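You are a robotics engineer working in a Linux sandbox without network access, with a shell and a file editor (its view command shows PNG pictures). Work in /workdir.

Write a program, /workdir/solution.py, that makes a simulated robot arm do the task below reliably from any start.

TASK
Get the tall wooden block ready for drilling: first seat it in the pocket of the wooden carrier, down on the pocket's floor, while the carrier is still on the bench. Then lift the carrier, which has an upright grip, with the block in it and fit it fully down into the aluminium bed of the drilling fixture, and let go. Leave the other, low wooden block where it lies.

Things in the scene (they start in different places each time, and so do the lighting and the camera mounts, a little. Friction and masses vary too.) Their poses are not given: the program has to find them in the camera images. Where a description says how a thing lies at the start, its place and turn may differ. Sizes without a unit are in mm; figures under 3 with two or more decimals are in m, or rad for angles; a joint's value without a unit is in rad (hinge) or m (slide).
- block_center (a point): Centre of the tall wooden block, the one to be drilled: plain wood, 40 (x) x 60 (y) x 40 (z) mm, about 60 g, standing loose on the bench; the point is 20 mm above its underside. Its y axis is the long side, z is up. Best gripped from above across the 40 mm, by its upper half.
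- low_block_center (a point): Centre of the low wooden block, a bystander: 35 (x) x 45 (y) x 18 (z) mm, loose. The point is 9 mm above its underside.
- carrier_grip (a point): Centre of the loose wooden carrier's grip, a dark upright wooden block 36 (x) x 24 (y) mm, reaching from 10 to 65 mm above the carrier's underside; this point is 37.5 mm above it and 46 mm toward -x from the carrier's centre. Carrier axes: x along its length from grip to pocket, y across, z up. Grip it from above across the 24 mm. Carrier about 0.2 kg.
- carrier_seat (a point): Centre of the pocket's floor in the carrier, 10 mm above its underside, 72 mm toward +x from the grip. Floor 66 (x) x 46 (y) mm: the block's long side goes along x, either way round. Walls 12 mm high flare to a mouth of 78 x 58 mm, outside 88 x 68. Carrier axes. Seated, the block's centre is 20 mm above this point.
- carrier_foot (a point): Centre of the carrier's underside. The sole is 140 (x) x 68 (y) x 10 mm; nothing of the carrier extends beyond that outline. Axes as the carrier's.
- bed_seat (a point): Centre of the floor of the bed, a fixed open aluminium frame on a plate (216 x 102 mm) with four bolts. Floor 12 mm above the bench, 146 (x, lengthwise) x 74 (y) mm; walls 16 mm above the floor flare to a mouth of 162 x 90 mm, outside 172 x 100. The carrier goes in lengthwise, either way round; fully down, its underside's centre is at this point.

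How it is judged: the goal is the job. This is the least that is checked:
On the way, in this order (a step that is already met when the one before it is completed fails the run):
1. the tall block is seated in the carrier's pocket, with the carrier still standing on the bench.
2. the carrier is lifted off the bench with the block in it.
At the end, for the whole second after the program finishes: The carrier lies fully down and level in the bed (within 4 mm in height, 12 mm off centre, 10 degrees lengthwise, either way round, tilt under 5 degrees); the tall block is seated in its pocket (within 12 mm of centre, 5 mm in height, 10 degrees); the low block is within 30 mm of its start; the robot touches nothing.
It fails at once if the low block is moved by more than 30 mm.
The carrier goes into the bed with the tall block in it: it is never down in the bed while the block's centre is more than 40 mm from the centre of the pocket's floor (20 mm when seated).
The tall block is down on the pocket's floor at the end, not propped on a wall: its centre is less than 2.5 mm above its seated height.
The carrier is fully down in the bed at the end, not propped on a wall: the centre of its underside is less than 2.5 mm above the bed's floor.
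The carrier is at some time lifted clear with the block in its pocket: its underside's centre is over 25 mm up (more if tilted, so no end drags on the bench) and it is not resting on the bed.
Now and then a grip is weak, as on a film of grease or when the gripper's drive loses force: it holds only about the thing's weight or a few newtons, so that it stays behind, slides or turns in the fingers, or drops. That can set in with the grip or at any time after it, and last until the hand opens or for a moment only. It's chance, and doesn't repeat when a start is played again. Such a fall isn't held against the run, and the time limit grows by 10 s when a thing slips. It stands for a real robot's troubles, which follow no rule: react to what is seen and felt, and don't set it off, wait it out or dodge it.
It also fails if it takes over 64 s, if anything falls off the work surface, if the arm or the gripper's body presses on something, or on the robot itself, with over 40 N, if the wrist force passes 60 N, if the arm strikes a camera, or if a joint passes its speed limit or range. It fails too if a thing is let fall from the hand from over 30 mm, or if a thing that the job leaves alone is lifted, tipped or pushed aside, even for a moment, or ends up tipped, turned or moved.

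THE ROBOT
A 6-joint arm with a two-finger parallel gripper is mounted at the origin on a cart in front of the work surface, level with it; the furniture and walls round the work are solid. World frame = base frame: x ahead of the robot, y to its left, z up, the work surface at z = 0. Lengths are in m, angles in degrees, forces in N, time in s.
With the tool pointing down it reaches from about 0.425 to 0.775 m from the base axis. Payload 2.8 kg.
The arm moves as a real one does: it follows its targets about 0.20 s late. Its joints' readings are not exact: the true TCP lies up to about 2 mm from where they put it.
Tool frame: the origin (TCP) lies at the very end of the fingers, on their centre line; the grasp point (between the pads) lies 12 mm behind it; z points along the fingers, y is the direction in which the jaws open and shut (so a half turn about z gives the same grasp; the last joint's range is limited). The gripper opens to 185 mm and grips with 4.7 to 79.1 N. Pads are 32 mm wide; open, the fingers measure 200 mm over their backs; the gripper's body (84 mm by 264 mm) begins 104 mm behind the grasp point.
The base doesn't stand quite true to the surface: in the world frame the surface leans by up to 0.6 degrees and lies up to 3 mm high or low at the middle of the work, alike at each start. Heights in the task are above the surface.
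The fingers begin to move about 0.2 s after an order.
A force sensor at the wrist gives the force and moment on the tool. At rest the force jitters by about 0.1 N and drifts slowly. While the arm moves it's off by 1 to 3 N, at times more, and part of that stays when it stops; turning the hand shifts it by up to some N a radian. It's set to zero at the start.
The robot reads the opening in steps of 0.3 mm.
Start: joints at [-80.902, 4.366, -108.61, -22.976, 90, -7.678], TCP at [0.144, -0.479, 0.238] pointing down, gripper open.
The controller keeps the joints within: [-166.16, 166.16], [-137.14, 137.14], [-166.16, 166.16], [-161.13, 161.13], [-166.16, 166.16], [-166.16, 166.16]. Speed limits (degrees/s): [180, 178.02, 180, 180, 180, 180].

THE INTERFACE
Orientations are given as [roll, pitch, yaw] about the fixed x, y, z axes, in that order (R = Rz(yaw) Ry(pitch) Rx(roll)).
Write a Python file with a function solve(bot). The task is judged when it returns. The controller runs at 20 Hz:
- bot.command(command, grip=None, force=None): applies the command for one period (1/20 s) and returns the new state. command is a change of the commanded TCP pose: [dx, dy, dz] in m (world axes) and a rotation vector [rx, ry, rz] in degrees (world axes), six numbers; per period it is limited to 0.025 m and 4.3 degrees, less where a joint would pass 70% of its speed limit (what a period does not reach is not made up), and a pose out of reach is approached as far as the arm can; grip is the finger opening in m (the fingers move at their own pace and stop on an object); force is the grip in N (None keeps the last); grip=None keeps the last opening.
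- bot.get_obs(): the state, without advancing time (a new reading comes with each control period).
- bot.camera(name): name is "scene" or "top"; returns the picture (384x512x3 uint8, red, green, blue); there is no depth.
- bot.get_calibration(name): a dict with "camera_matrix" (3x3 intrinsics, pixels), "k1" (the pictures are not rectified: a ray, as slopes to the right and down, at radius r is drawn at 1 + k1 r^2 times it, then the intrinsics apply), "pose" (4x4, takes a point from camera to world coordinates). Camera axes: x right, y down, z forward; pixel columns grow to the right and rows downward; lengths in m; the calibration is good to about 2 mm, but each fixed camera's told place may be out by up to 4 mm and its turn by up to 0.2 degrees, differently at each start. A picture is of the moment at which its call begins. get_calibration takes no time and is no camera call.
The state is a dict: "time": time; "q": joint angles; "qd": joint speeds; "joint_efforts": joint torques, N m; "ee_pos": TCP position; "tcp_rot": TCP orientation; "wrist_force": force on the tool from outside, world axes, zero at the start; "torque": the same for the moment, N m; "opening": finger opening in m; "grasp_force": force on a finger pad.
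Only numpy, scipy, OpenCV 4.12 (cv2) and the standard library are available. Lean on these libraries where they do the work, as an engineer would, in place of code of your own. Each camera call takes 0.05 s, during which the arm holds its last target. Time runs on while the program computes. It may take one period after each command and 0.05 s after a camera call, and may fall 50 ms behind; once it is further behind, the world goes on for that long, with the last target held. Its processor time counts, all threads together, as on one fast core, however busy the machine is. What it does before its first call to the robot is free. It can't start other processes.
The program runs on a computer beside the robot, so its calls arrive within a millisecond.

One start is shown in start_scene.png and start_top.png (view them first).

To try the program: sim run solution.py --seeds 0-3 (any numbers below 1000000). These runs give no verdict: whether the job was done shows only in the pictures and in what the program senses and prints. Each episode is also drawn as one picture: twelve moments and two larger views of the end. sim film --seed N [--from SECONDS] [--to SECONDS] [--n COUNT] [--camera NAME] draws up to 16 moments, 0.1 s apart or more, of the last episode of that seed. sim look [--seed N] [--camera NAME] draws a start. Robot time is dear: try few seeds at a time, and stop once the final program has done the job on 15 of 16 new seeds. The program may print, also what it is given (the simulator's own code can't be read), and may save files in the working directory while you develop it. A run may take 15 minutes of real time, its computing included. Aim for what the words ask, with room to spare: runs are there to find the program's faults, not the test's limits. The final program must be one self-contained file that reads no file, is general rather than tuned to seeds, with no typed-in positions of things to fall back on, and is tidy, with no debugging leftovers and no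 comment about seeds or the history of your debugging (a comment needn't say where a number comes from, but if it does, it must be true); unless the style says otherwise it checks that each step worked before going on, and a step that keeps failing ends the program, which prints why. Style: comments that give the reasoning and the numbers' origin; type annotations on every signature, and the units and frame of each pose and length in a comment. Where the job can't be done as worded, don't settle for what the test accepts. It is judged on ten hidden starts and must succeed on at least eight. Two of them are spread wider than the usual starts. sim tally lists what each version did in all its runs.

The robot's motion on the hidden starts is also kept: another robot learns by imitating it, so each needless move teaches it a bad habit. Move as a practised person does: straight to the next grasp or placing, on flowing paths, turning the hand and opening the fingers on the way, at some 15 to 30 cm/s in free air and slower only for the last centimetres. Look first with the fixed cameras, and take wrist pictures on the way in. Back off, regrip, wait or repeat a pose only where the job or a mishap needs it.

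View /workdir/start_scene.png

View /workdir/start_top.png

```bash
cd /workdir; ls -la; sim --help; nproc; python3 -V; python3 -c "import numpy,scipy;print(numpy.__version__,scipy.__version__)"
```

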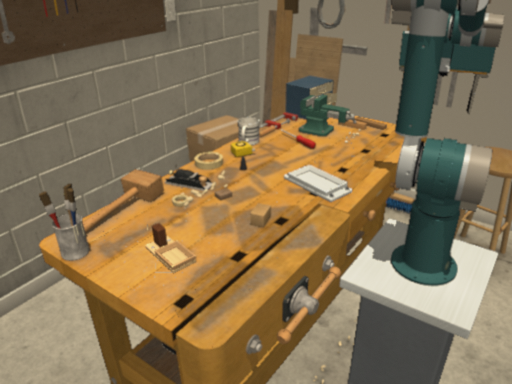

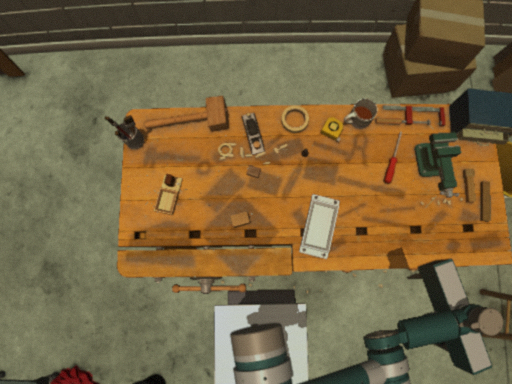

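```text
total 596
drwxr-xr-x  3 agent agent   4096 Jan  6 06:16 .
drwxr-xr-x 23 root  root    4096 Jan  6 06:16 ..
drwxr-xr-x  2 agent agent   4096 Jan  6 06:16 pics
-rw-r--r--  1 agent agent 266573 Jan  1  1970 start_scene.png
-rw-r--r--  1 agent agent 324531 Jan  1  1970 start_top.png
usage: sim [-h] {run,look,film,tally} ...

positional arguments:
  {run,look,film,tally}

options:
  -h, --help            show this help message and exit
4
Python 3.13.15
2.3.5 1.16.1
```

```bash
cd /workdir; for c in run look film tally; do sim $c --help; done; ls pics; mkdir -p data; cat > cap.py <<'E'
import numpy as np, pickle, time
def solve(bot):
    d={n:(bot.camera(n),bot.get_calibration(n)) for n in ('scene','top')}
    d['more']={n:[bot.camera(n) for _ in range(2)] for n in ('scene','top')}
    d['obs']=bot.get_obs()
    print(d['obs'],d['scene'][1],d['top'][1])
    pickle.dump(d,open(f'data/c{time.time_ns()}.pkl','wb'))
E
sim run cap.py --seeds 0-1; ls data pics
```

```text
usage: sim run [-h] [--seeds SEEDS] [--film] program

positional arguments:
  program

options:
  -h, --help     show this help message and exit
  --seeds SEEDS
  --film
usage: sim look [-h] [--seed SEED] [--camera CAMERA]

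options:
  -h, --help       show this help message and exit
  --seed SEED
  --camera CAMERA
usage: sim film [-h] [--seed SEED] [--from START] [--to STOP] [--n N]
                [--camera CAMERA]

options:
  -h, --help       show this help message and exit
  --seed SEED
  --from START
  --to STOP
  --n N
  --camera CAMERA
usage: sim tally [-h] [program]

positional arguments:
  program

options:
  -h, --help  show this help message and exit
seed 0: ran (1.6 s)
  peaks (forces smoothed over 0.04 s; joint_speed as a share of its limit): {'wrist_N': 0.14, 'joint_speed': 0.0}
  printed:
    {'time': 0.3, 'q': array([ -80.90054662,    4.39754471, -108.65883341,  -22.94676303,
             90.00006008,   -7.67749338]), 'qd': array([ 0.05616339,  0.157419  , -0.07689658,  0.0811612 , -0.05385736,
           -0.07764873]), 'joint_efforts': array([-4.52821266e-02, -2.03536066e+01,  2.55414594e+01, -5.42091109e+00,
           -1.24201630e-02, -2.73789873e-02]), 'ee_pos': array([ 0.14426825, -0.47823608,  0.23771368]), 'tcp_rot': array([-1.79985296e+02,  1.08624453e-01, -7.32230394e+01]), 'wrist_force': array([-0.06640937,  0.00975181, -0.04269234]), 'torque': array([-0.00344556, -0.00025681,  0.0055712 ]), 'grasp_force': 0.0, 'opening': 0.184704} {'camera_matrix': array([[433.58371184,   0.        , 252.9421508 ],
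           [  0.        , 433.58371184, 189.97370538],
           [  0.        ,   0.        ,   1.        ]]), 'k1': -0.08312784143178822, 'pose': array([[-0.83522544, -0.24464257,  0.4924921 , -0.1405611 ],
           [-0.54929271,  0.41350236, -0.72614965,  0.90410179],
           [-0.02599953, -0.87702098, -0.47974808,  0.6651761 ],
           [ 0.        ,  0.        ,  0.        ,  1.        ]])} {'camera_matrix': array([[380.9545656 ,   0.        , 261.77151611],
           [  0.        , 380.9545656 , 194.42931838],
           [  0.        ,   0.        ,   1.        ]]), 'k1': -0.08992448522419982, 'pose': array([[ 0.0039913 , -0.9810881 ,  0.19352058,  0.26936883],
           [-0.99997646, -0.00283563,  0.00624846, -0.00583569],
           [-0.00558153, -0.19354097, -0.98107632,  1.34398556],
           [ 0.        ,  0.        ,  0.        ,  1.        ]])}
seed 1: ran (1.6 s)
  peaks (forces smoothed over 0.04 s; joint_speed as a share of its limit): {'wrist_N': 0.14, 'joint_speed': 0.0}
  printed:
    {'time': 0.3, 'q': array([ -80.90215019,    4.39603278, -108.65672633,  -22.94310137,
             90.00138292,   -7.67675282]), 'qd': array([ 0.08878669, -0.02157055, -0.07655609, -0.07128447, -0.08600943,
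           -0.02125036]), 'joint_efforts': array([-3.64551331e-02, -2.03188513e+01,  2.55162617e+01, -5.36597515e+00,
            1.01919284e-02, -3.12521145e-02]), 'ee_pos': array([ 0.14426078, -0.47823621,  0.23773039]), 'tcp_rot': array([-1.79983981e+02,  1.08490190e-01, -7.32253835e+01]), 'wrist_force': array([-0.07443961, -0.08273574,  0.00248111]), 'torque': array([-0.00339091, -0.00778399, -0.00877576]), 'grasp_force': 0.0, 'opening': 0.184704} {'camera_matrix': array([[433.58371184,   0.        , 252.9421508 ],
           [  0.        , 433.58371184, 189.97370538],
           [  0.        ,   0.        ,   1.        ]]), 'k1': -0.08312784143178822, 'pose': array([[-0.81448903, -0.27515258,  0.51078241, -0.12524648],
           [-0.58013398,  0.3972065 , -0.71110587,  0.92186456],
           [-0.00722348, -0.87551017, -0.4831457 ,  0.6698769 ],
           [ 0.        ,  0.        ,  0.        ,  1.        ]])} {'camera_matrix': array([[380.9545656 ,   0.        , 261.77151611],
           [  0.        , 380.9545656 , 194.42931838],
           [  0.        ,   0.        ,   1.        ]]), 'k1': -0.08992448522419982, 'pose': array([[-1.91137434e-02, -9.85390550e-01,  1.69233948e-01,
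             2.71613065e-01],
           [-9.99811677e-01,  1.94063264e-02,  7.48475616e-05,
            -1.72572352e-02],
           [-3.35796332e-03, -1.69200647e-01, -9.85575905e-01,
             1.34099229e+00],
           [ 0.00000000e+00,  0.00000000e+00,  0.00000000e+00,
             1.00000000e+00]])}
2 run
data:
c1799216225157940555.pkl
c1799216225189458359.pkl

pics:
```

```bash
cd /workdir; rm data/*; sed -i '/print/d' cap.py; for s in $(seq 0 15); do sim run cap.py --seeds $s >/dev/null; mv data/c*.pkl data/s$s.pkl; done; ls data pics
cat > v.py <<'E'
import pickle,cv2,numpy as np
for cam,box in (('top',(100,80,420,290)),('scene',(60,110,380,320))):
  for k in range(2):
    ims=[]
    for s in range(k*8,k*8+8):
        d=pickle.load(open(f'data/s{s}.pkl','rb'))
        im=d[cam][0][box[1]:box[3],box[0]:box[2],::-1]
        ims.append(cv2.resize(im,None,fx=2.4,fy=2.4,interpolation=cv2.INTER_CUBIC))
    cv2.imwrite(f'pics/{cam}{k}.png',np.vstack([np.hstack(ims[i:i+2]) for i in range(0,8,2)]))
d=pickle.load(open(f'data/s0.pkl','rb'))
print((d['more']['top'][0].astype(float)-d['top'][0]).std())
E
python3 v.py
```

View /workdir/pics/top0.png

View /workdir/pics/scene0.png

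```text
data:
s0.pkl
s1.pkl
s10.pkl
s11.pkl
s12.pkl
s13.pkl
s14.pkl
s15.pkl
s2.pkl
s3.pkl
s4.pkl
s5.pkl
s6.pkl
s7.pkl
s8.pkl
s9.pkl

pics:
3.420276232591406
```

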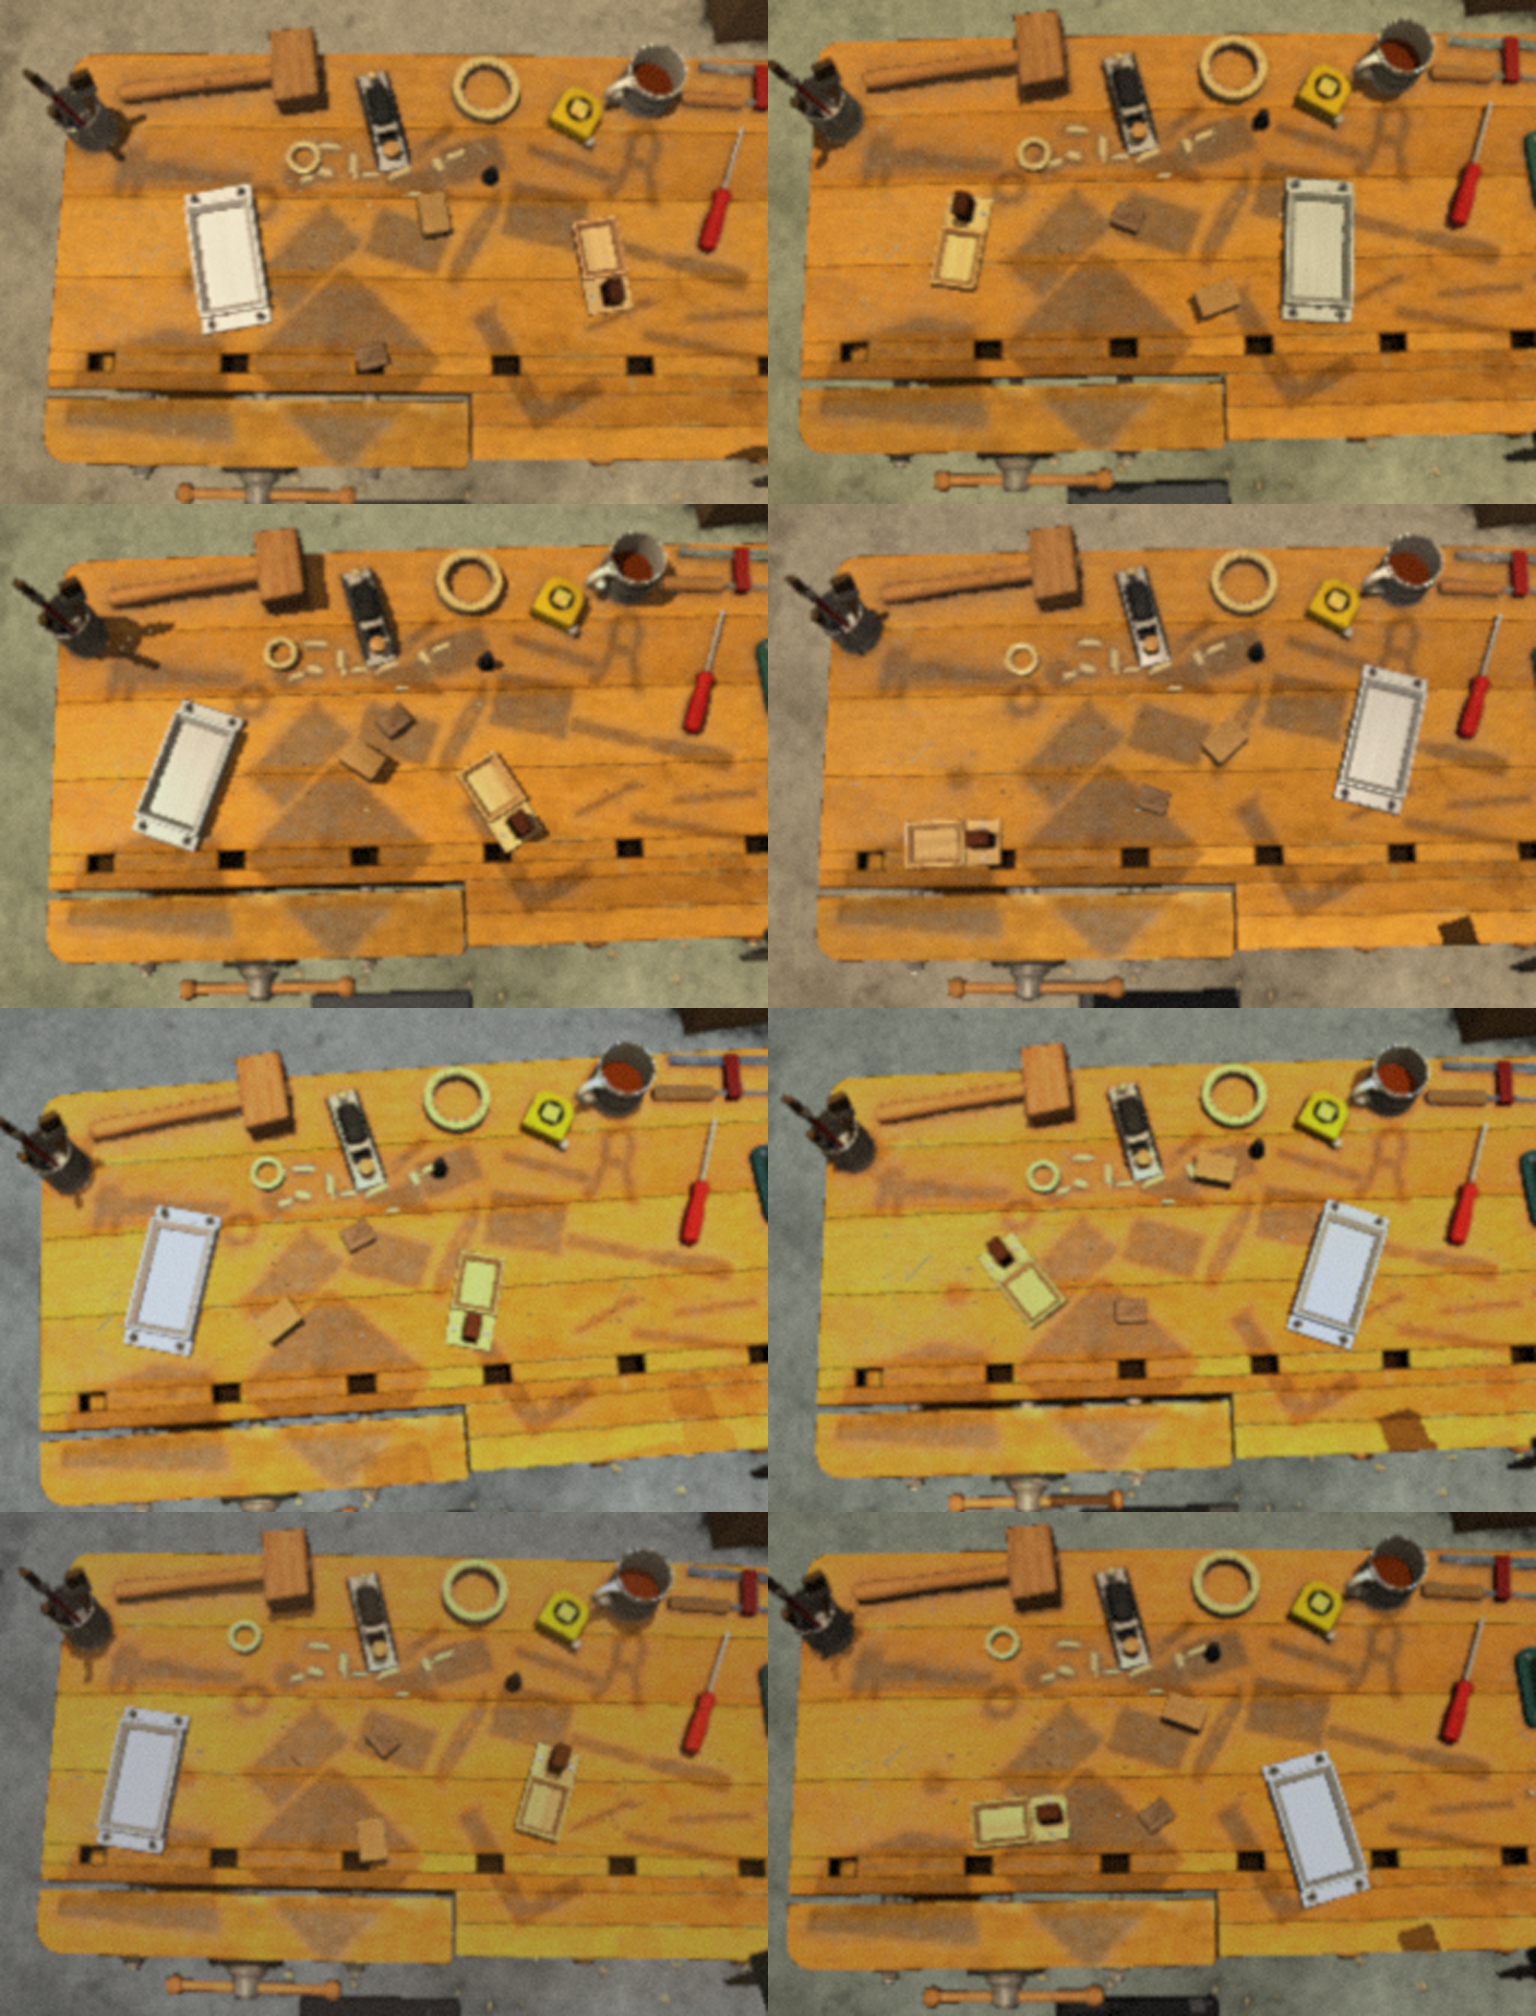

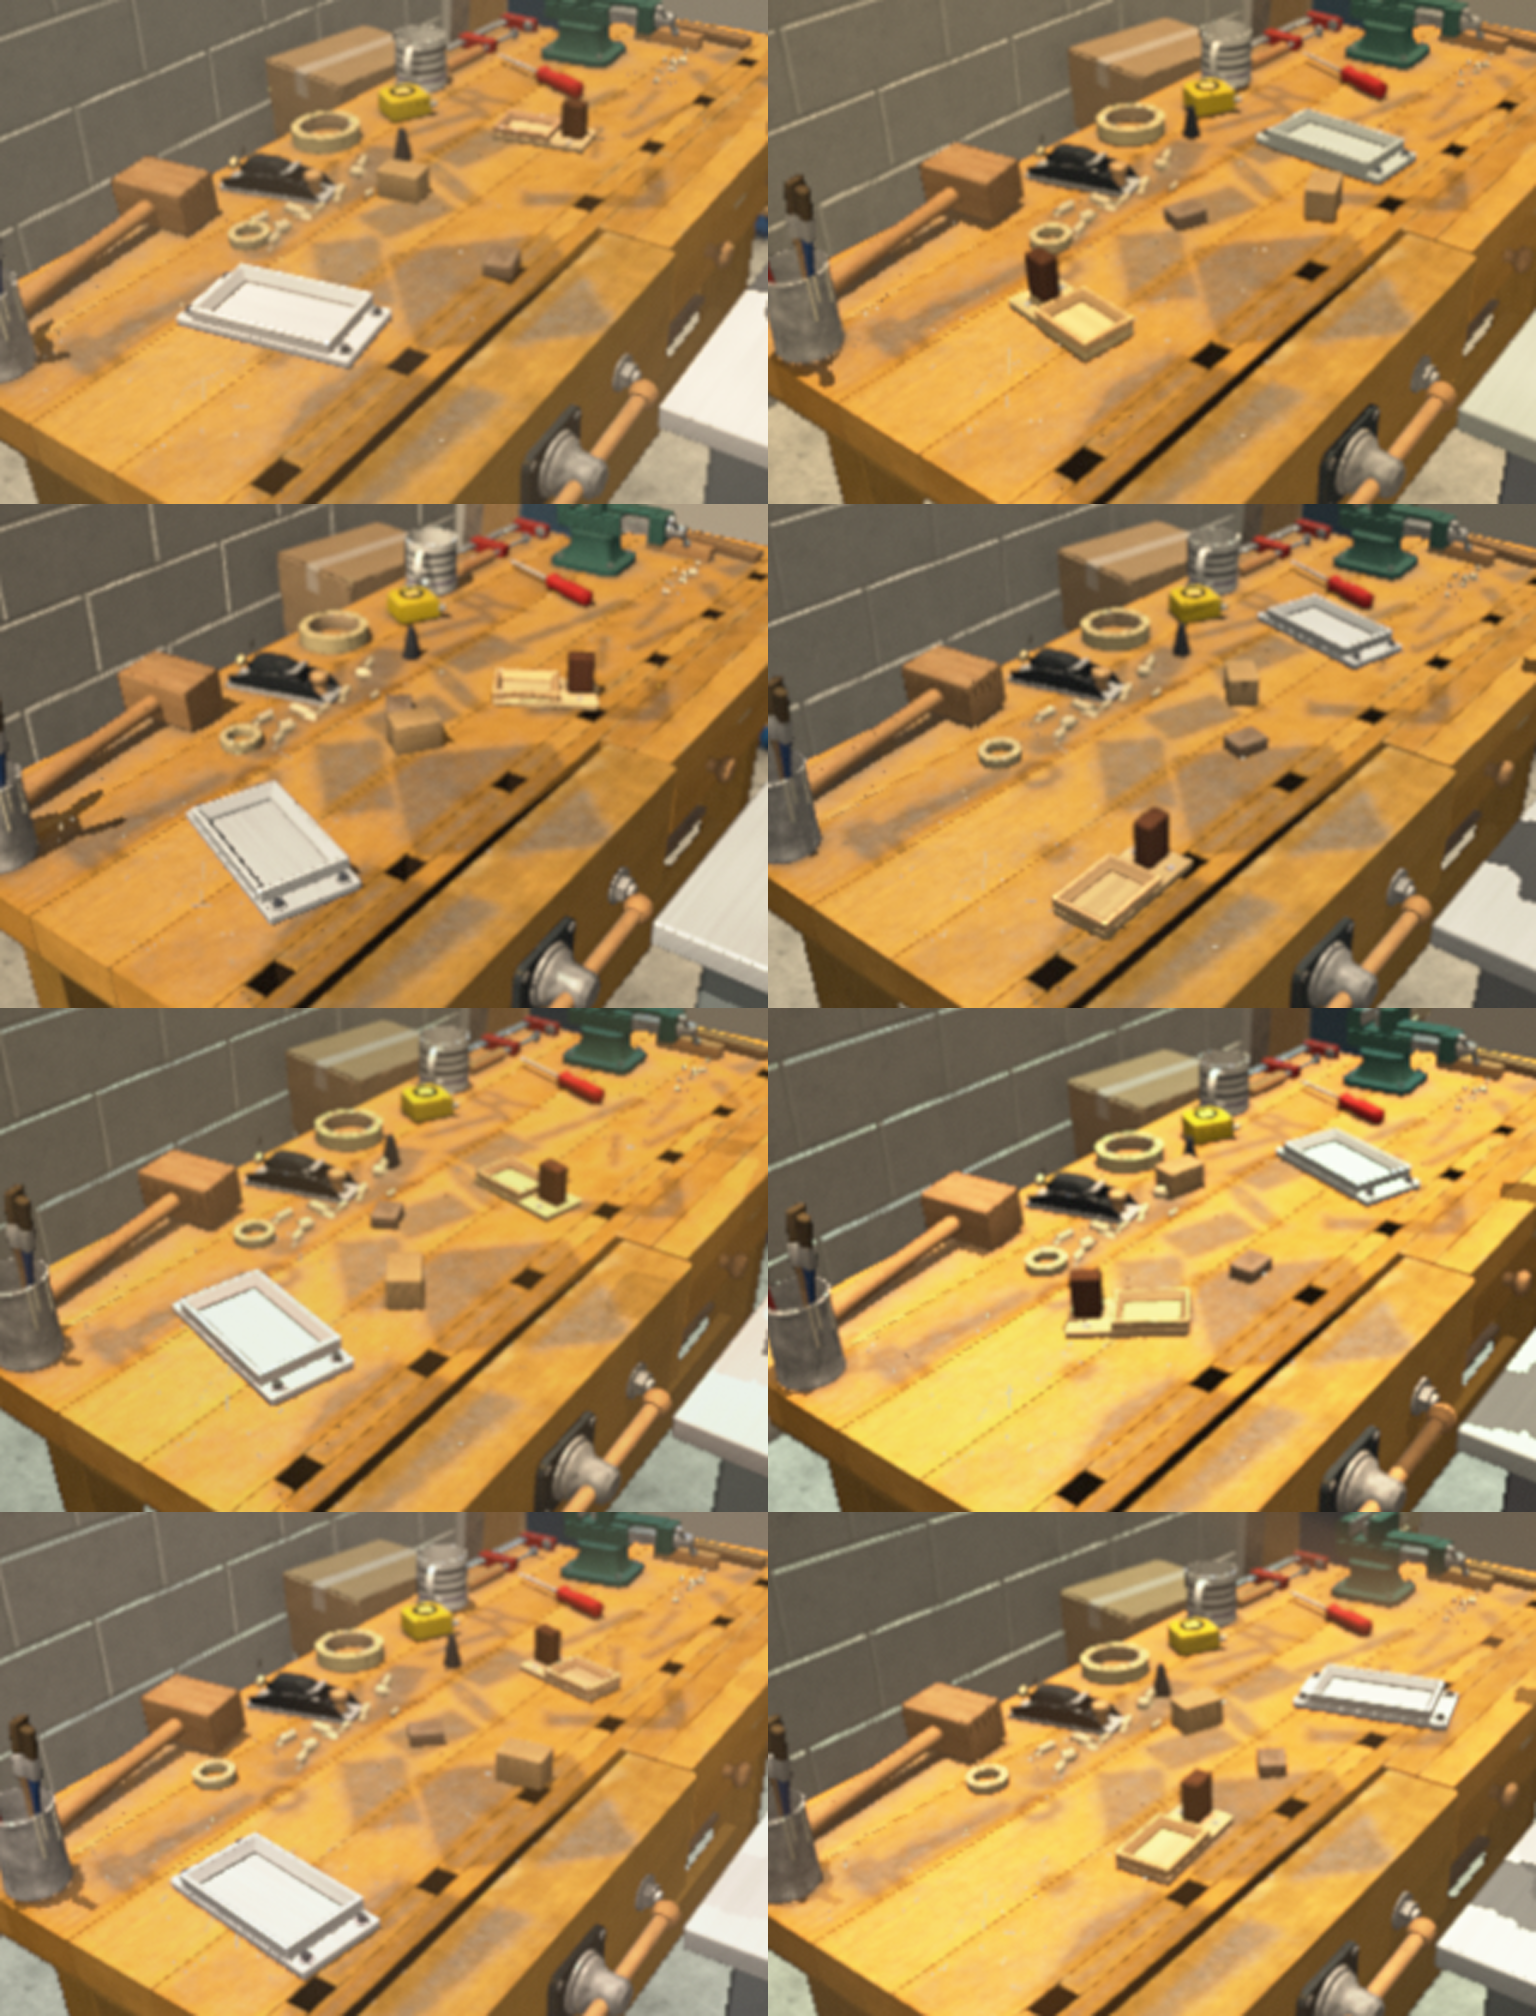

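View /workdir/pics/top1.png

View /workdir/pics/scene1.png

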